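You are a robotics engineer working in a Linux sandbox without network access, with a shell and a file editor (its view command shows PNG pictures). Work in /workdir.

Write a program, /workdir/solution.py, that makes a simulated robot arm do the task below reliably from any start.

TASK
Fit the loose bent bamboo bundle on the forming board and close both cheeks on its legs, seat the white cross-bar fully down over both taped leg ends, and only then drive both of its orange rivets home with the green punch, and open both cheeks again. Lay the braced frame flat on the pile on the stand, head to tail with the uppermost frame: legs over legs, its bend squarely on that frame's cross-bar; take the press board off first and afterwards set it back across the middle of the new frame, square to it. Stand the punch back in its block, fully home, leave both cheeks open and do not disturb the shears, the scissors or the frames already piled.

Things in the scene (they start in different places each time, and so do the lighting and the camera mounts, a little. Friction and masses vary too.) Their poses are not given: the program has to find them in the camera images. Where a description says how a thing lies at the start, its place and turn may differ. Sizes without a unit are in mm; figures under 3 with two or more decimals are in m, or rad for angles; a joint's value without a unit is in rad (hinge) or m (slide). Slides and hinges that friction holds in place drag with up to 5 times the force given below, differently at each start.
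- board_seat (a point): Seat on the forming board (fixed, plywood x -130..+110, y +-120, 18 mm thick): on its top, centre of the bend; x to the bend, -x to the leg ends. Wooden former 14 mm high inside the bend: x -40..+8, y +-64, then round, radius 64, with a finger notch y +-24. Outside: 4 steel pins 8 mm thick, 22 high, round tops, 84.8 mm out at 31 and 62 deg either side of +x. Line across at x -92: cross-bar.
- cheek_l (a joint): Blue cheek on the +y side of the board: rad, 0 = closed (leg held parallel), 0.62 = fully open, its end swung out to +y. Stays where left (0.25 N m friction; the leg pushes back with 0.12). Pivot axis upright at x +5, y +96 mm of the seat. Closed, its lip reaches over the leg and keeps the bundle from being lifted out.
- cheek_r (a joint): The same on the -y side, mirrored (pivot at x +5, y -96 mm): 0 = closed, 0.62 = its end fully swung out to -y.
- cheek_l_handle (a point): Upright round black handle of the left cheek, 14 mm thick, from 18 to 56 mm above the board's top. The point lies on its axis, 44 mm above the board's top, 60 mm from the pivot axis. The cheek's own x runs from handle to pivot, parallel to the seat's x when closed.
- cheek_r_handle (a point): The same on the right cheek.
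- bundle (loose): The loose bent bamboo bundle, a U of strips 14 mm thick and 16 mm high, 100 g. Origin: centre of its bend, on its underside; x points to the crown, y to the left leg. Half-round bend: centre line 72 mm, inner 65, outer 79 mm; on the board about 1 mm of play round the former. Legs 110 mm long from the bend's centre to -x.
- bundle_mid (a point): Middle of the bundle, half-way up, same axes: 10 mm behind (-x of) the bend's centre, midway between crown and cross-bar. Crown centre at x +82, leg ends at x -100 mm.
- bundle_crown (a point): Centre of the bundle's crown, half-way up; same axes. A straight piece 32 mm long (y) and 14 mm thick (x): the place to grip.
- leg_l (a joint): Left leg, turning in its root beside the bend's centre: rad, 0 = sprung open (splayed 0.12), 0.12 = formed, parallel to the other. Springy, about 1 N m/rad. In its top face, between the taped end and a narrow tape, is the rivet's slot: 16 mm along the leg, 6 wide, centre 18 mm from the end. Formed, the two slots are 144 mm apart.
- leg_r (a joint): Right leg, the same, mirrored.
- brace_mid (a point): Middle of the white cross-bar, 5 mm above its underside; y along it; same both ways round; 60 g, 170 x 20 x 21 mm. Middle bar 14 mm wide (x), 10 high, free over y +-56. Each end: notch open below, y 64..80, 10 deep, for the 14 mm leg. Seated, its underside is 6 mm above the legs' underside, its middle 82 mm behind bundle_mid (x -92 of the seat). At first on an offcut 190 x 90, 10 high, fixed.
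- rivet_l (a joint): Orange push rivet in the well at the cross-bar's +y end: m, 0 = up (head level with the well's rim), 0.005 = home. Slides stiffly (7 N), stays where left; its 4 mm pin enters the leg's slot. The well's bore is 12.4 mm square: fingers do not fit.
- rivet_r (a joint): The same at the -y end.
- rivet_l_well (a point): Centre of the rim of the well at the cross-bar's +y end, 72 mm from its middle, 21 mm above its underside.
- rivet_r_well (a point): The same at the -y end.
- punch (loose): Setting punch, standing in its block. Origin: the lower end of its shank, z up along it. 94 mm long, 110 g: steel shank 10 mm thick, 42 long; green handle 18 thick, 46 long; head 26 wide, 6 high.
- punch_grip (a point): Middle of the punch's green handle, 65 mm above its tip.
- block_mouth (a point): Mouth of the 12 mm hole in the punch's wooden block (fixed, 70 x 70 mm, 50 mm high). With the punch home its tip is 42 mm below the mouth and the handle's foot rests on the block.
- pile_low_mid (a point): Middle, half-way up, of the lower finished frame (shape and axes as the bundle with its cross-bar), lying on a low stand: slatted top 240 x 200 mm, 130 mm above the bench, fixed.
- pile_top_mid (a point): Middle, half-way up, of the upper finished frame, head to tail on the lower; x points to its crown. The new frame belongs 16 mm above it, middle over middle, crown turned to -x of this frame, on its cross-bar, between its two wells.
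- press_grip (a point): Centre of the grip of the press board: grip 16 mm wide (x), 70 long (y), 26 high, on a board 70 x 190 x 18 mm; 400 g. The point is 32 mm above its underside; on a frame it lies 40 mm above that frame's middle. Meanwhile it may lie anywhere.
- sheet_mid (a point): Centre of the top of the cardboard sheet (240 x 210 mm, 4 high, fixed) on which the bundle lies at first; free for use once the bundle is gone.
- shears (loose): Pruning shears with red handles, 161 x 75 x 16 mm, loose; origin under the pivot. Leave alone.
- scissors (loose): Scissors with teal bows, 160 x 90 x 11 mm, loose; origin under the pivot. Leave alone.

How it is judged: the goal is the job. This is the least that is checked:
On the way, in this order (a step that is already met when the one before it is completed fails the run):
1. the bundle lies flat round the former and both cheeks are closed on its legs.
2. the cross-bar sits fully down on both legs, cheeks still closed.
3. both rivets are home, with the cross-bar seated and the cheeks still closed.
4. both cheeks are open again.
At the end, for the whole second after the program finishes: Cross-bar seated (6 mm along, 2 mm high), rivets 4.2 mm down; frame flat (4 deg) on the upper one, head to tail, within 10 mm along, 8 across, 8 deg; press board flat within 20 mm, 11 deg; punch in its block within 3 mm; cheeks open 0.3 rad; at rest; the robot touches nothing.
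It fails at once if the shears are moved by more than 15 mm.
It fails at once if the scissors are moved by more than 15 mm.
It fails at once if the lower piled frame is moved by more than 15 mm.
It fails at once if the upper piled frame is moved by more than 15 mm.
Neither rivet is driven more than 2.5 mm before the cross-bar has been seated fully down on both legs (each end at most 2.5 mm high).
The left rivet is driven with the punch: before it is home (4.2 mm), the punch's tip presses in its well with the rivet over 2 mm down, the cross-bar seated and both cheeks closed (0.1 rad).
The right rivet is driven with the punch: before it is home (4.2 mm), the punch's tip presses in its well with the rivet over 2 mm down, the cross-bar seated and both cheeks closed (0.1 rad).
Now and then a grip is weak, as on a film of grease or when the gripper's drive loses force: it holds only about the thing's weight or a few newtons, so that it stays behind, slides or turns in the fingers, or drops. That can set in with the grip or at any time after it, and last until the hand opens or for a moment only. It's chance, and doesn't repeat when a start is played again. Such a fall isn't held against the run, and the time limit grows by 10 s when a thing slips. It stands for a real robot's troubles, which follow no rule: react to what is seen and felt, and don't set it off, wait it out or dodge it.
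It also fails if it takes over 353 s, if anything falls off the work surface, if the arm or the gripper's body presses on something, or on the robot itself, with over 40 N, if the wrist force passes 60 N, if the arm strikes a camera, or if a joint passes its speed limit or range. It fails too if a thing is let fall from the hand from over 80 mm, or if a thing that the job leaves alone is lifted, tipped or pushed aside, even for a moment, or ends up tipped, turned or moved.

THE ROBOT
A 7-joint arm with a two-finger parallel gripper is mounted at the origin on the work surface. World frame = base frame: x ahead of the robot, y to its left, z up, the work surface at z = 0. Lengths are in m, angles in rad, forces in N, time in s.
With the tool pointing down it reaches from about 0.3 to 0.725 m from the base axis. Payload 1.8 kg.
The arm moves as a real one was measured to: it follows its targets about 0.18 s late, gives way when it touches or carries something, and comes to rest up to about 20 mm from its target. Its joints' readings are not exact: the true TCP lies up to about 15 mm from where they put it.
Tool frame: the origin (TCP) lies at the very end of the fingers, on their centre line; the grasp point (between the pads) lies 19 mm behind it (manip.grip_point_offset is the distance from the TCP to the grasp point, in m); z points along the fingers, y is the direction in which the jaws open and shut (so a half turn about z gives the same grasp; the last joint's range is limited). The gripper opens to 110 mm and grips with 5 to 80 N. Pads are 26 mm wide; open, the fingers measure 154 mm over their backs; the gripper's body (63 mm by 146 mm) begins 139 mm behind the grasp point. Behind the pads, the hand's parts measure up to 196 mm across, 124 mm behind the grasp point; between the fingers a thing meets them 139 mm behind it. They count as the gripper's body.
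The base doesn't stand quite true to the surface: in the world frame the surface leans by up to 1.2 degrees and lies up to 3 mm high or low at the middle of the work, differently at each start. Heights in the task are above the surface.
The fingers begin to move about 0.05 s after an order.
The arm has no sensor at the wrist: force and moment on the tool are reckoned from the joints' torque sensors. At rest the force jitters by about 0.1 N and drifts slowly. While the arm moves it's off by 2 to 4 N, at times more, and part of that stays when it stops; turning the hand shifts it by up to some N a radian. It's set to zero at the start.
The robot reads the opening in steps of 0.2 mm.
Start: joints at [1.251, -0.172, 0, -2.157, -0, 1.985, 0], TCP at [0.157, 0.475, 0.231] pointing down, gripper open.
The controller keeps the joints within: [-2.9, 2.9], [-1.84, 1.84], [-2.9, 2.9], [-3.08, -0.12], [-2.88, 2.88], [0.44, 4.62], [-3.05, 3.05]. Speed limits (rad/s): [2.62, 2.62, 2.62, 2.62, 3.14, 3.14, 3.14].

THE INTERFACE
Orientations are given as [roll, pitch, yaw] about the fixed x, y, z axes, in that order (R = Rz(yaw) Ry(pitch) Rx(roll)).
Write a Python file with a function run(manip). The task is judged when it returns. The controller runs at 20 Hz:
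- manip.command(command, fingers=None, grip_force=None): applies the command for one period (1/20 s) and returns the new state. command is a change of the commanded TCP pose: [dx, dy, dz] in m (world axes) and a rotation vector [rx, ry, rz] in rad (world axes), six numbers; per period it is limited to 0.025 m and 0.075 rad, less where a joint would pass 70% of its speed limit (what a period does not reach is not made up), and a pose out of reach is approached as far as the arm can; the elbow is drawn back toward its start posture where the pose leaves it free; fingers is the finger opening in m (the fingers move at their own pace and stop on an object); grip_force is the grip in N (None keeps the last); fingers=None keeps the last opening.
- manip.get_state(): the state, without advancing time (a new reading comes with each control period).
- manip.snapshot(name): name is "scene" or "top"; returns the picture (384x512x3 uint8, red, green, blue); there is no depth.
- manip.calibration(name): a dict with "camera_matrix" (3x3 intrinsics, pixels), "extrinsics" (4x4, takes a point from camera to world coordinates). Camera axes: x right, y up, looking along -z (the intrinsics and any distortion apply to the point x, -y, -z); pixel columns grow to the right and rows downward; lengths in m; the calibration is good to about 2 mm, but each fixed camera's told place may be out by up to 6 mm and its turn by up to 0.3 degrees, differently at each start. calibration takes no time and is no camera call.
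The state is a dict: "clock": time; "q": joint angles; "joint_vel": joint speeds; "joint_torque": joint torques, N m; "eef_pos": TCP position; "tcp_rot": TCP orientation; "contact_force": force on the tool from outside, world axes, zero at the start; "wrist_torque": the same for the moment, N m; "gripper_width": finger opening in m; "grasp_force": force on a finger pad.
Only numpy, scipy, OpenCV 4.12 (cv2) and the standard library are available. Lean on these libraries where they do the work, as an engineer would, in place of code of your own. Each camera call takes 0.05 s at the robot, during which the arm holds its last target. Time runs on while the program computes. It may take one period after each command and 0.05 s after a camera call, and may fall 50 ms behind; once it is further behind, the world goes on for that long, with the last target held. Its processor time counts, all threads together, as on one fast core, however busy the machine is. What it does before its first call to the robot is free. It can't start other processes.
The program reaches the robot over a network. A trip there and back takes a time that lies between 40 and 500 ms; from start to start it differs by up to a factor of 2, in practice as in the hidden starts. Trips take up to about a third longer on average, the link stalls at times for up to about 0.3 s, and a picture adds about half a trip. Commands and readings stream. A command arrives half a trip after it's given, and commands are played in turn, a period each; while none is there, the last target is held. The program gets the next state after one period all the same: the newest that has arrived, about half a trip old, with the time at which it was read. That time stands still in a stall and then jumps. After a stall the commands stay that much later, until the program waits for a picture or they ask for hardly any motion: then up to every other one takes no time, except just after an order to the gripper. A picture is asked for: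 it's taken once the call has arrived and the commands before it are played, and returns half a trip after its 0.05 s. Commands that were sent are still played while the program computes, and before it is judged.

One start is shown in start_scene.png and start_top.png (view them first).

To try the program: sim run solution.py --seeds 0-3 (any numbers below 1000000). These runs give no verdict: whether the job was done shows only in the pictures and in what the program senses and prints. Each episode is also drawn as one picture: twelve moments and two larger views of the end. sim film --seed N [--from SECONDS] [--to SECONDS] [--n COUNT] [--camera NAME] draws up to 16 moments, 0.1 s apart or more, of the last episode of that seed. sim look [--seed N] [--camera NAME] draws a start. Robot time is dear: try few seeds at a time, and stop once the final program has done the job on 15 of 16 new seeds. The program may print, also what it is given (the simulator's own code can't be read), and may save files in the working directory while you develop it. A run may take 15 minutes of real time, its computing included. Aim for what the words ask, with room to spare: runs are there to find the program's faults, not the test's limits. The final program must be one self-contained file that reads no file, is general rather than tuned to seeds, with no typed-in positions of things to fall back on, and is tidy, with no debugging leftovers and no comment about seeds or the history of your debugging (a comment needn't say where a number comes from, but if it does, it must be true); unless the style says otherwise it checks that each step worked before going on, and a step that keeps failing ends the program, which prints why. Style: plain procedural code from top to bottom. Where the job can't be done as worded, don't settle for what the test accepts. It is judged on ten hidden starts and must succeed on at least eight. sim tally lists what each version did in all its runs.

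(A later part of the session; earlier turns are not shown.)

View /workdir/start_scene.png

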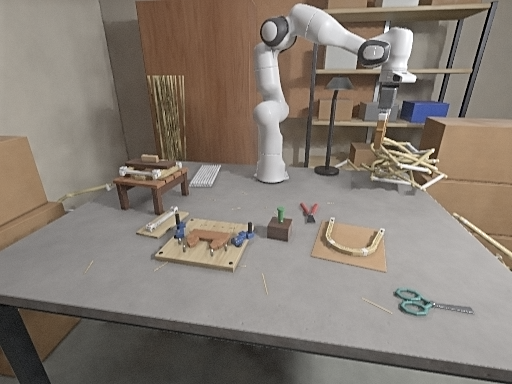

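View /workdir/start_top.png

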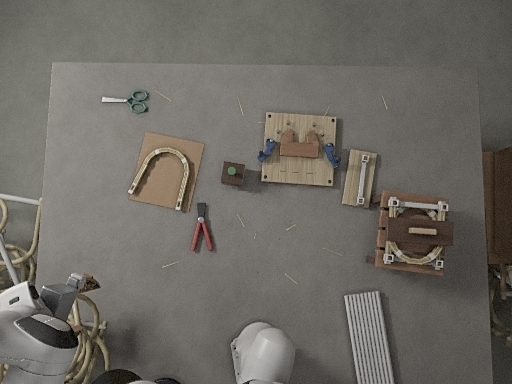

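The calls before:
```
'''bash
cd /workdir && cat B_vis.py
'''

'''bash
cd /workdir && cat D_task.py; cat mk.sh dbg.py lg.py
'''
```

```text
# ------------------------------------------------------------------ vision

SUB = 4  # models are drawn at this many samples per pixel, each way


def project(camera, points):
    K, E = camera
    local = (points - E[:3, 3]) @ E[:3, :3]
    return local[..., :2] / local[..., 2:] * K[0, 0] + K[:2, 2]


def draw(model, to_pixels, shape):
    """A picture of palette labels: a prism's visible end face gets its label, its sides the next."""
    labels = np.zeros(shape, np.uint8)
    pixels, at = np.int32(np.round(to_pixels(corners_of(model)) * 16)), 0
    for corners, label in model:
        n = len(corners) // 2
        low, high = pixels[at:at + n], pixels[at + n:at + 2 * n]
        at += 2 * n
        if (corners[0] != corners[n]).any():
            before = np.arange(n) - 1
            for side in np.stack([low, high, high[before], low[before]], 1):
                cv2.fillConvexPoly(labels, side, label + 1, 8, 4)
        cv2.fillPoly(labels, [high if cv2.contourArea(high, True) < 0 else low], label, 8, 4)
    return labels


def channels(rgb, brightness=1.0):
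    """Weighted brightness and two colour differences."""
    return np.float32(rgb) @ np.float32([np.multiply([.3, .59, .11], brightness), [1, -1, 0], [.5, .5, -1]]).T


def blur(picture, radius=.8):
    flat = np.ascontiguousarray(picture, np.float32).reshape(picture.shape[:2] + (-1,))
    return cv2.GaussianBlur(flat, (2 * int(2 * radius + 1) + 1,) * 2, radius).reshape(picture.shape)


def look(name):
    """A picture, balanced so that the bench is grey."""
    image = np.float32(S.manip.snapshot(name))
    if name not in S.balance:
        x, y = np.meshgrid(np.linspace(.2, .9, 30), np.linspace(-.5, .5, 30))
        u = np.int32(project(S.cameras[name], np.c_[x.ravel(), y.ravel(), 0 * x.ravel()])).clip(0, [511, 383])
        bench = image[u[:, 1], u[:, 0]]
        greyness = np.ptp(bench, axis=1) / (bench.sum(1) + 1)
        S.balance[name] = 125 / np.median(bench[greyness < np.median(greyness)], axis=0)
    return SimpleNamespace(name=name, image=np.float32(image * S.balance[name]), brightness=1.0, weight=None)


def window(camera, model, margin):
    u = project(camera, corners_of(model))
    low = np.clip(np.floor(u.min(0)) - margin, 0, [500, 372]).astype(int)
    high = np.clip(np.ceil(u.max(0)) + margin, low + 10, [512, 384]).astype(int)
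    return low, high - low, np.s_[low[1]:high[1], low[0]:high[0]]


def explain(seen, cover, usual, local):
    """Colours, per pixel and label, that explain what is seen, and the rest that they leave.

    Local colours follow shadows and grain, so that these do not pull on the edges.
    """
    flat = cover.reshape(-1, len(usual))
    gap = flat.T @ (seen.reshape(len(flat), -1) - flat @ usual)
    colours = np.tile(np.float32(usual + np.linalg.solve(flat.T @ flat + .3 * np.eye(len(usual)), gap)), seen.shape[:2] + (1, 1))
    rest = seen - (cover[:, :, None, :] @ colours)[:, :, 0]
    for radius, purity in ((3, 1), (1.2, 3), (1.2, 3), (1.2, 3)) if local else ():
        vote = (cover ** purity)[..., None]
        colours += blur(vote * rest[:, :, None, :], radius) / (blur(vote, radius) + .01)
        rest = seen - (cover[:, :, None, :] @ colours)[:, :, 0]
    return colours.reshape(len(flat), len(usual), -1), rest.reshape(len(flat), -1)


def match_terms(build, x, steps, view, local):
    """Normal equations for matching the model build(x) to a picture."""
    camera, model = S.cameras[view.name], build(x)
    low, (w, h), area = window(camera, model, 5)

    def render(m):
        return draw(m, lambda p: (project(camera, p) - low + .5) * SUB - .5, (h * SUB, w * SUB)).ravel()

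    labels = render(model)
    used = np.flatnonzero(np.bincount(labels))
    index = np.zeros(len(PALETTE), int)
    index[used] = range(len(used))
    pixel = ((np.arange(h * SUB) // SUB * w)[:, None] + np.arange(w * SUB) // SUB).ravel()
    cover = np.bincount(pixel * len(used) + index[labels], minlength=h * w * len(used)).reshape(h, w, -1) / SUB ** 2
    changes = []
    for step in np.diag(steps):
        plus, minus = render(build(x + step)), render(build(x - step))
        i = np.flatnonzero(plus != minus)
        changes.append((pixel[i], index[plus[i]], index[minus[i]]))
    seen, usual = channels(view.image[area], view.brightness), channels(PALETTE[used], view.brightness)
    slopes, rests = [], []
    # The camera sharpens brightness and blurs colour.
    for band, picture_blur, model_blur in ((np.s_[:1], .85, .75), (np.s_[1:], .3, 1.6)):
        colours, rest = explain(blur(seen[..., band], picture_blur), blur(cover, model_blur), usual[:, band], local)
        raw = [[np.bincount(at, c, h * w) for c in (colours[at, new] - colours[at, old]).T] for at, new, old in changes]
        slopes.append(blur(np.transpose(raw, (2, 0, 1)).reshape(h, w, -1), model_blur).reshape(h * w, len(x), -1))
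        rests.append(rest)
    slopes, rest = np.dstack(slopes).transpose(1, 0, 2) / (2 * SUB ** 2), np.hstack(rests)
    weight = 1 / (1 + (rest ** 2).sum(1) / (15 if local else 40) ** 2)
    if view.weight is not None:
        weight *= view.weight[area].ravel()
    edge = (slopes ** 2).sum(0) * weight[:, None]
    noise = 2 + (edge * rest ** 2).sum() / (edge.sum() + 1e-9)
    weighted = (slopes * weight[:, None]).reshape(len(x), -1) / (10 * noise)
    return weighted @ slopes.reshape(len(x), -1).T, weighted @ rest.ravel()


def fit(build, steps, spread, views, rounds=10):
    """The parameters (expected within spread of zero) with which build() matches the views best.

    Steps are changes that move the model by about a third of a pixel.
    Also returns the information that the views hold about the parameters.
    """
    steps = np.array(steps, float)
    x, prior = np.zeros(len(steps)), (steps / spread) ** 2
    for local, enough in ((False, .2), (True, .02)):
        pace, last = np.full(len(steps), 1.5), 0
        for _ in range(rounds):
            terms = [match_terms(build, x, steps, view, local) for view in views]
            information = sum(t[0] for t in terms)
            change = np.linalg.solve(information + np.diag(prior), sum(t[1] for t in terms) - prior * x / steps)
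            pace = np.where(change * last < 0, pace * .6, np.minimum(pace * 1.6, 6))
            last = change * pace / max(1, abs(change * pace).max() / 2.5)
            x = x + last * steps
            if abs(last).max() < enough:
                break
    return x, information / np.outer(steps, steps)


def fit_pose(model, T, views, spread=(.02, .02, 0, 0, 0, .3), around=(), rounds=10):
    """Refine a thing's pose along those of its own six axes that have a spread. Around: still things behind it."""
    free = np.flatnonzero(spread)
    reach = np.ptp(corners_of(model), axis=0).max() / 2
    steps = np.repeat([.0012, .0012 / reach], 3)[free]

    def moved(x):
        return T @ shifted(np.eye(4), np.eye(6)[free].T @ x)

    return moved(fit(lambda x: list(around) + placed(moved(x), model), steps, np.array(spread)[free], views, rounds)[0])


def similarity(picture, labels, thin, brightness=1.0):
    """Correlation of a model, drawn at three samples per pixel, with every place of a picture.

    Brightness counts on the thing and on a rim round it, colour on the thing only.
    A thin thing is known by how it stands out from its surroundings more than by its colour.
    """
    def looks(rgb):
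        a = blur(channels(rgb))
        if not thin:
            return (a - [125, 0, 0]) * [.6 * brightness, 1, 1]
        light = np.log(a[..., 0] + 5)
        return np.dstack([200 * np.clip(light - blur(light, 2.5), -.12, .12), .2 * a[..., 1:]])

    def correlate(a, b):
        return cv2.matchTemplate(np.float32(a), np.float32(b), cv2.TM_CCORR)

    def shrunk(a):
        return cv2.resize(np.float32(a), None, fx=1 / 3, fy=1 / 3, interpolation=cv2.INTER_AREA)

    picture, template, body = looks(picture), looks(shrunk(PALETTE[labels])), np.float32(shrunk(labels > 0) > .5)
    wide = cv2.dilate(body, np.ones((3, 3)))
    template = (template - [(template[..., 0] * wide).sum() / wide.sum(), 0, 0]) * np.dstack([wide, body, body])
    energy = (correlate(np.dstack([picture[..., 0] ** 2, (picture[..., 1:] ** 2).sum(2)]), np.dstack([wide, body]))
              - correlate(picture[..., 0], wide) ** 2 / wide.sum())
    return correlate(picture, template) / np.sqrt((energy + 50 * wide.sum()) * (template ** 2).sum())


def search(view, model, height, degrees, area, avoid, thin):
    """Yield rough poses of a thing with its origin at a height over the bench, the best first.

    Avoid lists the (pose, radius) of places where it cannot be.
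    """
    cell, corners = .003 if thin else .004, corners_of(model)
    n = int(norm(corners[:, :2], axis=1).max() / cell) + 2
    x, y = np.meshgrid(np.arange(area[0] - n * cell, area[1] + n * cell, cell),
                       np.arange(area[2] - n * cell, area[3] + n * cell, cell))
    level = height + np.percentile(corners[:, 2], 65)
    u = np.float32(project(S.cameras[view.name], apply(S.bench, np.dstack([x, y, 0 * x + level]))))
    picture = cv2.remap(view.image, u[..., 0], u[..., 1], cv2.INTER_LINEAR)
    x, y, yaws = x[n:-n, n:-n], y[n:-n, n:-n], np.radians(degrees)
    scores = np.array([similarity(picture, draw(placed(pose(yaw=yaw), model), lambda p: (p[:, :2] * MIRROR / cell + n + .5) * 3 - .5,
                                                (6 * n + 3,) * 2)[::-1], thin) for yaw in yaws])
    best = scores.max(0)
    for T, radius in avoid:
        best[np.hypot(x - T[0, 3], y - T[1, 3]) < radius] = -1
    while True:
        at = np.unravel_index(best.argmax(), best.shape)
        yield S.bench @ pose(x[at], y[at], height, yaws[scores[:, at[0], at[1]].argmax()])
        best[np.hypot(x - x[at], y - y[at]) < .008] = -1


def align(view, model, reach, thin=False):
    """Score and shift across the line of sight with which a placed model matches best, within reach pixels."""
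    K, E = camera = S.cameras[view.name]
    low, (w, h), _ = window(camera, model, 3)
    labels = draw(model, lambda p: (project(camera, p) - low + .5) * 3 - .5, (3 * h, 3 * w))
    if not labels.any():
        return 0.0, np.zeros(3)
    patch = cv2.getRectSubPix(view.image, (w + 2 * reach, h + 2 * reach), tuple(low + [(w - 1) / 2, (h - 1) / 2]))
    _, score, _, at = cv2.minMaxLoc(similarity(patch, labels, thin, view.brightness))
    depth = (corners_of(model).mean(0) - E[:3, 3]) @ E[:3, 2]
    return score, E[:3, :2] @ (np.array(at) - reach) * depth / K[0, 0]


def round_about(T, reach):
    return np.repeat(T[:2, 3], 2) + np.array([-1, 1, -1, 1]) * reach


def find(what, view, model, height, degrees, area=(.2, .8, -.6, .6), avoid=(), thin=False, tries=1):
    """Pose of a thing that lies flat, from the top picture."""
    options = []
    for _, T in zip(range(tries), search(view, model, height, degrees, area, avoid, thin)):
        if not thin:
            T = shifted(T, align(view, placed(T, model), 3)[1] * [1, 1, 0])
        T = fit_pose(model, T, [view], rounds=10 if thin else 5)
        options.append((align(view, placed(T, model), 0, thin)[0], T))
    score, T = max(options, key=lambda option: option[0])
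    print(what, np.round([o[0] for o in options], 2), end=' ')  # DBG
    if score < .4:
        raise Failed(f"the {what} is not to be seen")
    return T


# ------------------------------------------------------------- calibration
# Unknowns: 7 joint offsets, 6 for each camera, 3 for the bench, the joints' give under load,
# and x, y, yaw of each landmark.

SPREAD = np.r_[[.01] * 7, ([.0035] * 3 + [.003] * 3) * 2, .003, .012, .012, .002]
LANDMARKS = dict(board=(OPEN_BOARD, .018), block=(FULL_BLOCK, .050))


def true_frames(state, x):
    return arm_frames(state["q"] + x[:7] - x[22] * state["joint_torque"] / 10)


def sight(view, model, T, source, reach):
    """Measure a model's pose as one camera sees it, and keep that for the calibration."""
    T = shifted(T, align(view, placed(T, model), reach)[1]) if reach else T
    E = S.cameras[view.name][1]
    centre = apply(T, corners_of(model).mean(0))
    ray = (centre - E[:3, 3]) / norm(centre - E[:3, 3])
    axes = np.eye(4)
    axes[:3] = np.c_[Rotation.align_vectors([ray], [E[:3, 2]])[0].as_matrix() @ E[:3, :3], centre]
    mount = inverse(T) @ axes
    local, size = placed(inverse(mount), model), np.ptp(corners_of(model), axis=0).max() / 2
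    x, information = fit(lambda x: placed(axes @ shifted(np.eye(4), x), local), np.r_[1, 1, 8, 2 / size, 2 / size, 1 / size] * MM,
                         [.01, .01, .008, .015, .015, .04], [view])
    floor = np.array([.4, .4, 15, 1.5 / size, 1.5 / size, .3 / size]) * MM
    covariance = inverse(information + np.eye(6)) + np.diag(floor ** 2)
    S.sightings.append((view.name, source, mount, inverse(axes @ shifted(np.eye(4), x)) @ E, np.linalg.cholesky(inverse(covariance)).T))


def unpack(x):
    cameras = {name: (K, shifted(E, x[7 + 6 * i:13 + 6 * i])) for i, (name, (K, E)) in enumerate(S.told.items())}
    bench = pose(.5, 0, x[19], 0, x[20:22]) @ pose(-.5)
    things = {name: bench @ pose(p[0], p[1], height, p[2])
              for (name, (_, height)), p in zip(LANDMARKS.items(), x[23:].reshape(-1, 3))}
    return cameras, bench, things


def calibrate():
    """Adjust all the unknowns to all sightings and touches so far."""
    def errors(x):
        cameras, bench, things = unpack(x)
        T = np.array([seen @ inverse(cameras[name][1]) @ (things[source] if isinstance(source, str) else true_frames(source, x)[7]) @ mount
                      for name, source, mount, seen, _ in S.sightings])
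        d = np.c_[T[:, :3, 3], Rotation.from_matrix(T[:, :3, :3]).as_rotvec()]
        felt = [(inverse(things.get(frame, bench)) @ true_frames(state, x)[7])[axis, 3] - value for state, frame, axis, value in S.touches]
        return np.r_[(weights @ d[..., None]).ravel(), np.divide(felt, .0002), x[:23] / SPREAD, (x[23:] - S.unknowns[23:]) / .1]

    weights = np.array([s[4] for s in S.sightings])
    result = least_squares(errors, S.unknowns, x_scale=.005, loss="soft_l1", f_scale=1.5, max_nfev=8, ftol=1e-3)
    S.unknowns = result.x
    S.cameras, S.bench, things = unpack(result.x)
    S.board, S.block = things["board"], things["block"]
    S.dbg = result  # DBG


def greenness(view):
    rgb = blur(view.image)
    return (rgb[..., 1] - rgb[..., ::2].max(2)) / (rgb.sum(2) + 60)


def on_level(name, pixel, level):
    """Where a pixel's ray meets a level above the bench."""
    K, E = S.cameras[name]
    E = inverse(S.bench) @ E
    ray = E[:3, :3] @ inverse(K) @ [*pixel, 1]
    return apply(S.bench, E[:3, 3] + ray * (level - E[2, 3]) / ray[2])


def survey():
    """Find the landmarks as they lie at the start, and match the cameras to each other."""
    S.told = {name: (c["camera_matrix"], c["extrinsics"] @ DOWN) for name in ("scene", "top") for c in [S.manip.calibration(name)]}
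    S.cameras, S.bench, S.balance, S.sightings, S.touches = S.told, np.eye(4), {}, [], []
    S.first = {name: look(name) for name in S.told}
    top = S.first["top"]
    head = pose(*on_level("top", cv2.minMaxLoc(cv2.blur(greenness(top), (5, 5)))[3], .102))
    block = find("punch", top, FULL_BLOCK, .050, range(0, 90, 15), area=round_about(head, .02))
    board = find("forming board", top, OPEN_BOARD, .018, range(-36, 37, 6))
    taken = [(board @ pose(-.010), .16), (block, .08)]
    pile = find("pile", top, PILE + placed(PRESS_SEAT, PRESS[:1]), .146, range(-45, 46, 9), avoid=taken)
    S.pile = pile @ pose(-.010)
    taken.append((S.pile, .14))
    S.sheet = find("sheet", top, SHEET, .004, range(-40, 41, 8), avoid=taken)
    S.offcut = find("offcut", top, OFFCUT, .010, range(50, 131, 8), avoid=taken + [(S.sheet, .14)])
    S.unknowns = np.r_[np.zeros(23), board[:2, 3], heading(board), block[:2, 3], heading(block)]
    sight(top, OPEN_BOARD, board, "board", 0)
    sight(top, FULL_BLOCK, block, "block", 0)
    sight(S.first["scene"], OPEN_BOARD, board, "board", 6)
    calibrate()
    sight(S.first["scene"], FULL_BLOCK, S.block, "block", 3)


def sight_fingers(name, reach):
    """The fingers are matched by colour, and only where the background is grey."""
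    view = look(name)
    tint = norm(blur(channels(S.first[name].image))[..., 1:], axis=2)
    view.brightness, view.weight = .15, cv2.erode(np.float32(tint < 15), np.ones((5, 5)))
    tick(dither=0)
    T = true_frames(S.state, S.unknowns)[7]
    model = finger_model(S.state["gripper_width"], apply(inverse(T), S.cameras[name][1][:3, 3]))
    sight(view, model, T, S.state, reach)
```

```text
# ---------------------------------------------------------------- handling

TRIES = 4
ACROSS = pose(yaw=np.pi / 2) @ DOWN  # tool pointing down with its jaws along x
HALF_TURN = pose(yaw=np.pi)


def thing(name, model, grip, top, opening, squeeze, thickness, radius):
    """Grip: place of the TCP on the thing. Top: the thing's height there. Radius: its reach from the grip."""
    return SimpleNamespace(name=name, model=model, grip=pose(*grip) @ ACROSS, top=top, opening=opening,
                           squeeze=squeeze, thickness=thickness, radius=radius, thin=top < .02)


THE_BUNDLE = thing("bundle", BUNDLE, (.072, 0, .0015), .016, .040, 70, .014, .17)
THE_FRAME = thing("frame", FRAME, (.072, 0, .0015), .016, .038, 80, .014, .19)
THE_BAR = thing("cross-bar", BAR, (0, 0, .001), .010, .038, 70, .014, .09)
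THE_PUNCH = thing("punch", PUNCH, (0, 0, .046), .094, .050, 80, .018, .03)
THE_PRESS = thing("press board", PRESS, (0, 0, .023), .045, .050, 70, .016, .10)


def say(*words):
    print(f"{S.state['clock']:5.1f} s:", *words)


def height(T):
    return (inverse(S.bench) @ T)[2, 3]


def on_bench(T, level):
    """T laid level with the bench, at a height above it."""
    local = inverse(S.bench) @ T
    return S.bench @ pose(local[0, 3], local[1, 3], level, heading(local))


def offset(T, frame):
    """x, y, z, and the three turns of T, in a frame."""
    return difference(inverse(frame) @ T, np.eye(4))


def azimuth(T):
    return np.arctan2(T[1, 3], T[0, 3])


def stand_clear(of, toward=None):
    """Swing the arm out of the top camera's view of a place, and take the picture."""
    side = np.sign(azimuth(toward) - azimuth(of)) if toward is not None else np.sign(.25 - azimuth(of))
    travel(from_polar([.47, np.clip(azimuth(of) + side * (1.0 if side > 0 else 1.15), -.9, .9), .27, polar(S.target)[3], 0, 0]))
    rest(4)
    return look("top")


def feel_level(level):
    """Lower the fingertips onto a surface at a known level, and let the calibration learn from it."""
    got = push(-UP, .020, 3.5)
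    say('touch', round((height(got) - level) * 1e3, 1))  # DBG
    state = S.state
    ease_off(.001)
    if abs(height(got) - level) > .009:
        raise Mishap("the surface is not where it should be")
    S.touches.append((state, "bench", 2, level))
    calibrate()


def feel_top(T, newtons=3.5, above=.012):
    """Height of whatever the shut fingers meet when they come down at the tool pose T."""
    jaws(0, 20)
    move(raised(T, above), speed=.15)
    settle(.002)
    got = push(-UP, 2.5 * above, newtons)
    ease_off(.001)
    return height(got)


def choose_grip(item, T, goal):
    """Of the two ways round to grip, the one that keeps the last joint best in range."""
    return min((item.grip, item.grip @ HALF_TURN), key=lambda g: max(abs(polar(P @ g)[3] - .3) for P in (T, goal)))


def hover(item, T, gap):
    """Bring the open hand down over a thing, to a gap above the tool pose T."""
    S.opening = item.opening
    travel(raised(T, item.top - item.grip[2, 3] + .015))
    settle(.004)
    move(raised(T, gap), speed=.12)


def take(item, T, lift, tolerance=.0006):
    """Grip a thing at the tool pose T and lift it straight up."""
    move(T, speed=.05)
    settle(tolerance)
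    jaws(0, 15)
    width = jaws(0, item.squeeze)
    say('grasp', item.name, round(width * 1e3, 1), S.state['grasp_force'], offset(tcp(), T) * 1e3)  # DBG
    if not -.006 < width - item.thickness < .003:
        jaws(item.opening)
        raise Mishap("the fingers did not close on it")
    S.held, S.taken_at = width, tcp()
    move(raised(T, lift), speed=.07)


def let_go(item, rise):
    S.held = None
    jaws(item.opening)
    S.calm = force()
    move(raised(S.target, rise), speed=.15)


def set_down(item, T, above=.022):
    """Carry a thing to the tool pose T, and lower it until it is borne. It may hang lower than it was gripped."""
    travel(raised(T, above), item.radius, item.grip[2, 3])
    settle(.0012)
    got = push(-S.bench[:3, 2], above + .012, 6 if item is THE_PRESS else 4)
    say('set down', item.name, offset(got, on_bench(T, height(T))) * 1e3)  # DBG
    ease_off()
    let_go(item, .035)


def insert(T, depth, shifts, tolerance, slack=.0025):
    """Lower the held thing into its place at the tool pose T; where it is stopped short, try a little to the side."""
    for x, y in shifts:
        move(raised(shifted(T, S.board[:3, :2] @ [x, y] * MM), depth + .003), speed=.08)
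        settle(tolerance)
        got = push(-S.bench[:3, 2], depth + .009, 5, .025)
        say('insert', (x, y), offset(got, S.board)[:3] * 1e3 - offset(T, S.board)[:3] * 1e3)  # DBG
        if height(got) - height(T) < slack:
            return
        ease_off(.002)
    raise Mishap("it does not go in")


def support(points):
    """Level of the highest fixed surface under any of the points."""
    level = 0.0
    for T, half, top in ((S.sheet, (.12, .105), .004), (S.offcut, (.045, .095), .010),
                         (S.board @ pose(-.010), (.12, .12), .018), (S.pile, (.10, .085), .162)):
        if (abs(apply(inverse(T), points)[:, :2]) < half).all(1).any():
            level = max(level, top)
    return level


def recover(item, mishap):
    """After a mishap: put the thing back if it is still in the hand, and find out where it lies."""
    say(f"{item.name}: {mishap}")
    back_away()
    if S.opening == 0 and S.state["gripper_width"] > .005:
        set_down(item, S.taken_at, .03)
    near = tcp() @ inverse(S.grip)
    top, scene = stand_clear(near), look("scene")
    avoid = [(S.pile, .13)] if item in (THE_BUNDLE, THE_BAR) else []
    level = support(near[None, :3, 3])
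    T = find(item.name, top, item.model, level, np.degrees(heading(near)) + np.arange(-60, 61, 5),
             round_about(near, .16), avoid, item.thin, 3)
    T = at_level(T, support(apply(T, corners_of(item.model))))
    T = fit_pose(item.model, T, [top, scene], (.02, .02, .008, .08, .08, .3))
    say('refound', T[:3, 3], offset(T, on_bench(T, 0)) * 1e3)  # DBG
    if norm(offset(T, on_bench(T, 0))[3:5]) < .04:
        T = on_bench(T, height(T))
    S.opening, S.grip = 0, choose_grip(item, T, T)
    crest = shifted(T @ S.grip, T[:3, 2] * (item.top - item.grip[2, 3]))
    travel(raised(crest, .03))
    T = at_level(T, height(T) + feel_top(crest, above=.015) - height(crest))
    say('refelt', height(T))  # DBG
    move(raised(S.target, .02))
    return fit_pose(item.model, T, [top])


def at_level(T, level):
    """T moved along the top camera's line of sight to a height."""
    ray = T[:3, 3] - S.cameras["top"][1][:3, 3]
    return shifted(T, ray * (level - height(T)) / (ray @ S.bench[:3, 2]))


# --------------------------------------------------------------------- job

def calibrate_arm():
    """Show the fingers to the cameras, then feel the board and its former."""
    side = np.sign(S.sheet[1, 3])
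    S.opening = .07
    shows = [(pose(.73, .26, .30, 1.57, (-.37, -.4)), ["top"]), (pose(.73, -.26, .30, 1.3, (.37, -.4)), ["top"]),
             (pose(.66, -.04, .15, 0), ["scene"]), (pose(.66, .04, .15, 1.57), ["scene"]),
             (pose(.32, 0, .14, 1.57, (-.6 * side, 0)), ["top", "scene"]), (pose(.40, 0, .11, .6), ["scene"])]
    for i, (T, cameras) in enumerate(shows):
        move(T @ DOWN)
        rest(10)
        for name in cameras:
            sight_fingers(name, 9 if i < 3 else 4)
        if i in (2, 5):
            calibrate()
    former = pose(-.016) @ ACROSS
    S.opening = .075
    travel(raised(S.board @ former, .022))
    settle(.003)
    move(raised(S.board @ former, .008), speed=.08)
    feel_level(.018)
    move(raised(S.board @ former, .002), speed=.05)
    settle(.0015)
    for _ in range(TRIES):
        width, state = jaws(0, 40), S.state
        jaws(.075)
        say('former', width, state['grasp_force'], offset(true_frames(state, S.unknowns)[7], S.board) * 1e3)  # DBG
        if abs(width - .047) < .003 and state["grasp_force"] > 30:
            S.touches.append((state, "board", 0, -.016))
            calibrate()
            return
    raise Failed("the fingers do not close on the former")


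def swing_cheek(side, closing):
    """Push a cheek's handle with the side of the shut fingers, and check how far it went."""
    frame = S.board @ cheek_frame(side, .22)
    way = frame[:3, 1] * side * (-1 if closing else 1)
    start, end = ((S.board @ cheek_frame(side, a) @ pose(-.060, 0, .028))[:3, 3] - way * .020 for a in ((.62, 0) if closing else (0, .58)))
    T = frame @ ACROSS
    T[:3, 3] = start - way * .004
    S.opening, S.squeeze = 0, 40
    for newtons in (29, 36, 42):
        travel(raised(T, .036))
        settle(.004)
        move(T, speed=.15)
        got = push(way, (end - start) @ way + (.009 if closing else -.002), newtons, .045)
        ease_off(.005)
        move(raised(S.target, .036), speed=.2)
        short = (end - got[:3, 3]) @ way
        say('cheek', side, round(short * 1e3, 1))  # DBG
        if short < (.002 if closing else .009):
            return
    raise Mishap("a cheek does not " + ("close" if closing else "open"))


def see_formed(top):
    """Check the bundle on the board between the closed cheeks. Returns where the cross-bar belongs."""
    behind, cheeks = placed(S.board, BOARD), placed(S.board, cheek_model(1, 0) + cheek_model(-1, 0))

    def build(x):
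        return behind + placed(S.board @ pose(x[0], x[1], 0, x[2]), bundle_model(x[3] + x[2], x[4] - x[2])) + cheeks

    x = fit(build, [.0012, .0012, .012, .012, .012], [.004, .004, .04, .02, .02], [top])[0]
    T, model = S.board @ pose(x[0], x[1], 0, x[2]), bundle_model(x[3] + x[2], x[4] - x[2])
    score = align(top, placed(T, model), 0, True)[0]
    lifted = offset(fit_pose(model, T, [look("scene")], (0, 0, .01, .1, .1, 0), behind), T)
    say('formed', x * 1e3, round(score, 2), lifted * 1e3)  # DBG
    if score < .3 or norm(x[:2]) > .005 or abs(x[3:]).max() > .05 or lifted[2] > .006:
        raise Mishap("it does not lie round the former")
    left, right = (apply(T @ pose(0, s * .072, 0, -s * (splay + s * x[2])), [-.092, 0, 0]) for s, splay in ((1, x[3]), (-1, x[4])))
    middle = apply(inverse(S.board), (left + right) / 2)
    return S.board @ pose(middle[0], .5 * middle[1], .006, .7 * x[2])


def form_bundle():
    """Returns the cross-bar's seat on the formed legs."""
    item, closed = THE_BUNDLE, []
    T = find(item.name, S.first["top"], BUNDLE, .004, range(-48, 49, 6), round_about(S.sheet, .07), thin=True)
    for attempt in range(TRIES):
        try:
            S.grip = choose_grip(item, T, S.board)
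            hover(item, T @ S.grip, .007)
            if attempt == 0:
                feel_level(.004)
                T = fit_pose(BUNDLE, at_level(T, .004), [S.first["top"]])
                T = on_bench(T, .004)
            take(item, T @ S.grip, .025)
            seat = S.board @ pose(.001) @ S.grip
            travel(raised(seat, .045), item.radius)
            settle(.004)
            insert(seat, .022, [(0, 0), (0, 2), (0, -2), (2, 0), (-1.5, 0), (1, 4), (1, -4)], .0008, .004)
            ease_off()
            let_go(item, .025)
            for side in (1, -1):
                closed.append(side)
                swing_cheek(side, True)
            return see_formed(stand_clear(S.board, S.offcut))
        except Mishap as mishap:
            if closed:
                back_away()
                while closed:
                    swing_cheek(closed.pop(), False)
                move(raised(seat, .09))
            T = recover(item, mishap)
    raise Failed("the bundle could not be formed")


def seat_bar(seat):
    """Returns the seated cross-bar's pose."""
    item = THE_BAR

    def first_look():
        return find(item.name, S.first["top"], BAR, .010, np.degrees(heading(S.offcut)) + np.arange(-24, 25, 4),
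                    round_about(S.offcut, .035), thin=True, tries=3)

    T = first_look()
    for attempt in range(TRIES):
        try:
            T = min((T, T @ HALF_TURN), key=lambda P: abs(polar(P @ item.grip)[3] - .5))
            S.grip = item.grip
            hover(item, T @ S.grip, .006)
            if attempt == 0:
                feel_level(.010)
                T = on_bench(fit_pose(BAR, at_level(T, .010), [S.first["top"]]), .010)
            take(item, T @ S.grip, .02, .0004)
            travel(raised(seat @ S.grip, .03), item.radius)
            insert(seat @ S.grip, .010, [(0, y) for y in (0, 1.4, -1.4, 2.8, -2.8, 4.2, -4.2)], .0005)
            push(-UP, .003, 10, dither=0)
            ease_off()
            felt = tcp() @ inverse(S.grip)
            let_go(item, .018)
            high = feel_top(shifted(felt @ S.grip, UP * .009), 8, .006) - .034
            view = stand_clear(S.board, S.block)
            seen = fit_pose(BAR, on_bench(felt, .024), [view], around=placed(S.board, BOARD + bundle_model(0, 0)))
            say('bar', round(high * 1e3, 1), 'seen', offset(seen, seat) * 1e3, 'felt', offset(felt, seat) * 1e3)  # DBG
            if abs(high) > .0015 or abs(offset(seen, seat)[0]) > .0035 or abs(offset(seen, seat)[1]) > .003:
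                move(raised(seat @ S.grip, .1))
                raise Mishap("it is not seated")
            # The jaws tell best where it lies along the legs, the camera where it lies across them.
            gap = offset(felt, seen)
            return seen @ pose(np.clip(.6 * gap[0], -.0015, .0015), .3 * offset(seat, seen)[1], 0, .6 * gap[5])
        except Mishap as mishap:
            T = recover(item, mishap)
    raise Failed("the cross-bar could not be seated")


WELL_SEARCH = [(0, 0), (1.7, 0), (-1.7, 0), (0, 1.7), (0, -1.7), (1.7, 1.7), (-1.7, -1.7), (1.7, -1.7), (-1.7, 1.7), (3.4, 0), (-3.4, 0)]


def drive_rivet(rim, lead):
    """Press a rivet home; rim is the tool pose with the punch's tip on its well. Returns the shift that found the bore."""
    travel(raised(rim, .015), THE_PUNCH.radius, .046)
    look('scene')  # DBG
    for shift in np.add(WELL_SEARCH, lead):
        move(raised(shifted(rim, S.board[:3, :2] @ shift * MM), .002), speed=.05)
        settle(.0003)
        zero, first = force(12), push(-UP, .008, 2.5, .008)
        for newtons in (18, 41):
            got = push(-UP, .0075 - height(rim) + height(tcp()), newtons - (force() - zero)[2], .03, dither=0)
            depth = height(rim) - height(got)
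            if depth > .005:
                break
        say('rivet', shift, offset(first, S.board)[:3] * 1e3 - offset(rim, S.board)[:3] * 1e3, offset(got, S.board)[:3] * 1e3 - offset(rim, S.board)[:3] * 1e3, force() - zero)  # DBG
        ease_off(.002)
        if depth > .0072 or height(first) - height(rim) > .002:
            raise Mishap("it has shifted in the fingers")
        if depth > .005:
            move(raised(S.target, .012), speed=.05)
            return shift
    raise Mishap("it does not find the well")


def see_punch_in_hand():
    """How the punch sits in the fingers: the tool's pose, from the punch."""
    grip, eye = S.grip, S.cameras["scene"][1][:3, 3]
    spot = on_bench(S.board @ pose(-.03), .15)
    facing = np.arctan2(*(eye - spot[:3, 3])[1::-1])
    for turn in (-np.pi / 2, 0):
        travel(pose(*spot[:3, 3], facing + turn) @ ACROSS, THE_PUNCH.radius, .07)
        rest(12)
        view, hand = look("scene"), S.frames[7]
        fingers = placed(hand, finger_model(S.state["gripper_width"], apply(inverse(hand), eye)))
        T = hand @ inverse(grip)
        if turn:
            options = [T @ pose(z=z) for z in np.arange(-.03, .036, .002)]
            T = max(options, key=lambda P: align(view, placed(P, PUNCH[1:]), 0)[0])
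        else:
            pivot = inverse(T) @ hand @ pose(z=-.019)
            options = [T @ pivot @ pose(x, tilt=(0, a)) @ inverse(pivot) for a in np.arange(-.4, .41, .02) for x in (-.003, 0, .003)]
            bare = [prism(disc(5), 0, 42, "dark")]
            T = max(options, key=lambda P: abs(align(view, placed(P, bare), 0, True)[0]))
        free = np.diag([0, 0, 1, 0, 0, 0])[:, 2:3] if turn else np.eye(6)[:, [1, 3]]
        x = fit(lambda x: fingers[:2] + placed(T @ shifted(np.eye(4), free @ x), PUNCH) + fingers[2:],
                [.0012] if turn else [.0012, .02], [.01] if turn else [.004, .08], [view])[0]
        grip = inverse(T @ shifted(np.eye(4), free @ x)) @ hand
    say('in hand', offset(grip, S.grip) * 1e3)  # DBG
    return grip


def drive_rivets(bar):
    item, home = THE_PUNCH, on_bench(S.block @ pose(yaw=heading(S.board) - heading(S.block)), .008)
    lead = (0, 0)
    for attempt in range(TRIES):
        S.grip, done = item.grip, False
        views = S.first.values() if attempt == 0 else [stand_clear(S.block), look("scene")]
        T = fit_pose(PUNCH[1:], home, list(views), (.001, .001, 0, 0, 0, 0), placed(S.block, BLOCK))
        say('punch', offset(T, home) * 1e3)  # DBG
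        try:
            hover(item, T @ S.grip, .004)
            take(item, T @ S.grip, .052, .0004)
            for side in np.array([1, -1]) * np.sign(S.block[1, 3] - S.board[1, 3]):
                lead = drive_rivet(bar @ pose(0, side * .072, .021) @ S.grip, lead)
            done = True
        except Mishap as mishap:
            say(f"punch: {mishap}")
            back_away()
            if S.state["gripper_width"] < .005:
                raise Failed("the punch has fallen")
            S.grip = see_punch_in_hand()
        travel(raised(home @ S.grip, .06), item.radius, .06)
        insert(home @ S.grip, .042, [(.8 * x, .8 * y) for x, y in WELL_SEARCH], .0004, .02)
        # Where the handle's foot lands shows whether the punch kept its place in the fingers.
        slid = height(tcp()) - height(home @ item.grip)
        ease_off()
        let_go(item, .062)
        if done and abs(slid) < .001:
            return
    raise Failed("the rivets could not be driven")


def transfer(item, T, goal, check=None):
    """Move a thing from T to goal. Check returns the pose at which it is then seen, or None if that is right."""
    for _ in range(TRIES):
        try:
            S.grip = choose_grip(item, T, goal)
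            hover(item, T @ S.grip, .004)
            take(item, T @ S.grip, .03, .001)
            set_down(item, goal @ S.grip)
            T = check() if check else None
            if T is None:
                return
            say(f"{item.name}: it is not square on the pile")
        except Mishap as mishap:
            T = recover(item, mishap)
    raise Failed(f"the {item.name} could not be laid in its place")


def see_pile(view):
    """Poses of the lower and upper piled frames; the pile looks much the same turned end for end."""
    options = []
    for turn in (0, np.pi):
        T = on_bench(at_level(S.pile, .146), .146) @ pose(yaw=turn) @ pose(.010)
        T = shifted(T, align(view, placed(T, PILE), 4)[1] * [1, 1, 0])

        def both(x):
            return T @ inverse(NEXT_FRAME) @ pose(x[0], x[1], 0, x[2]), T @ pose(x[3], x[4], 0, x[5])

        frames = both(fit(lambda x: [part for P in both(x) for part in placed(P, FRAME)],
                          [.0012, .0012, .012] * 2, [.01, .01, .1] * 2, [view])[0])
        options.append((align(view, [part for P in frames for part in placed(P, FRAME)], 0, True)[0], frames))
    say('pile', np.round([o[0] for o in options], 2))  # DBG
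    return max(options, key=lambda option: option[0])[1]


def off_target(item, goal, under, limits):
    """The pose of a thing just laid on the pile if it is further from goal than limits (x, y, yaw), else None."""
    view = stand_clear(S.pile)
    T = find(item.name, view, item.model, height(goal), np.degrees(heading(goal)) + np.arange(-24, 25, 4), round_about(goal, .04), thin=item.thin)
    T = fit_pose(item.model, T, [view], around=under)
    say('laid', item.name, offset(T, goal) * 1e3)  # DBG
    return T if (abs(offset(T, goal)[[0, 1, 5]]) > limits).any() else None


def pile_frame():
    press = find("press board", S.first["top"], PRESS, .162, np.degrees(heading(S.pile)) + np.arange(-15, 16, 5), round_about(S.pile, .04))
    press = fit_pose(PRESS, press, [S.first["top"]])
    aside = on_bench(S.sheet @ pose(yaw=wrap(heading(press) - heading(S.sheet), np.pi)), .004)
    transfer(THE_PRESS, press, aside)
    view = stand_clear(S.board, S.sheet)
    lower, upper = see_pile(view)
    goal, pile = upper @ NEXT_FRAME, placed(lower, FRAME) + placed(upper, FRAME)
    frame = fit_pose(FRAME, S.board, [view], around=placed(S.board, BOARD))
    say('frame', offset(frame, S.board) * 1e3)  # DBG
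    transfer(THE_FRAME, frame, goal, lambda: off_target(THE_FRAME, goal, pile, (.005, .0045, .07)))
    middle = goal @ PRESS_SEAT
    middle = middle @ pose(yaw=np.pi * round(wrap(heading(aside) - heading(middle)) / np.pi))
    transfer(THE_PRESS, aside, middle, lambda: off_target(THE_PRESS, middle, pile + placed(goal, FRAME), (.009, .009, .09)))


def run(manip):
    cv2.setNumThreads(1)
    S.manip = manip
    try:
        survey()
        start_arm()
        calibrate_arm()
        say('cal', np.round(S.unknowns[:23] * 1e3, 1), np.round(norm(S.dbg.fun[:6 * len(S.sightings)].reshape(-1, 6), axis=1), 1), np.round(S.dbg.fun[6 * len(S.sightings):][:2], 1))  # DBG
        seat = form_bundle()
        say("bundle formed, cheeks closed")
        bar = seat_bar(seat)
        say("cross-bar seated")
        drive_rivets(bar)
        say("rivets home, punch back in its block")
        for side in (1, -1):
            swing_cheek(side, False)
        say("cheeks open")
        pile_frame()
        say("frame piled, press board on top")
        look('scene')  # DBG
    except (Failed, Mishap) as reason:
        print("Stopped:", reason)
cat A_head.py B_vis.py C_mot.py D_task.py > all.py; cat all.py dbg.py > dev.py; grep -v '# DBG' all.py > solution.py

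import pickle as _pk, traceback as _tb
_run=run
def run(manip):
    np.set_printoptions(precision=2,suppress=True,linewidth=200)
    tag=int(manip.calibration('top')['extrinsics'][0,3]*1e5);print('log',tag);f=open('d/r_%d.pk'%tag,'wb',buffering=0)
    def state():f.write(_pk.dumps(('S',{k:v for k,v in vars(S).items() if k not in('manip','dbg','past','first')})))
    class M:
        def calibration(s,n):return manip.calibration(n)
        def get_state(s):return manip.get_state()
        def snapshot(s,n):
            a=manip.snapshot(n);state();f.write(_pk.dumps(('im',n,a)));return a
        def command(s,*a,**k):
            st=manip.command(*a,**k);f.write(_pk.dumps(('c',S.target,S.bias,st,S.frames[7])));return st
    try:_run(M())
    except Exception:print(_tb.format_exc())
    state()
exec(open('all.py').read())
import pickle,sys
from plot import plot
np.set_printoptions(precision=2,suppress=True,linewidth=200)
exec('def overlay'+open('t4.py').read().split('def overlay')[1].split('if __name__')[0])
def load(tag):
    f=open(f'd/r_{tag}.pk','rb');log=[];ims=[];st=None
    while 1:
        try:r=pickle.load(f)
        except Exception:break
        if r[0]=='S':st=r[1]
        elif r[0]=='c':log.append(r[1:])
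        else:ims.append(SimpleNamespace(name=r[1],raw=r[2],n=len(log),t=log[-1][2]['clock'] if log else 0,S=st))
    vars(S).update(st)
    for v in ims:v.image=np.float32(v.raw*S.balance[v.name]);v.brightness=1;v.weight=None
    S.first={v.name:v for v in ims[:2]}
    return log,ims
def curves(log,a,b):
    L=[l for l in log if a<=l[2]['clock']<=b];t=np.array([l[2]['clock'] for l in L])
    e=np.array([difference(l[3],l[0]) for l in L])*1e3;P=np.array([(inverse(S.board)@l[3])[:3,3] for l in L])*1e3
    plot('pl.png',[('err',t,e[:,:3].clip(-8,8)),('rot',t,e[:,3:].clip(-25,25)),('xy',t,P[:,:2]-np.median(P[:,:2],0)),('z',t,P[:,2]),('F',t,[l[2]['contact_force'] for l in L]),('w',t,[[l[2]['gripper_width']*1e3,l[2]['grasp_force']] for l in L])],W=1900,H=220)
```

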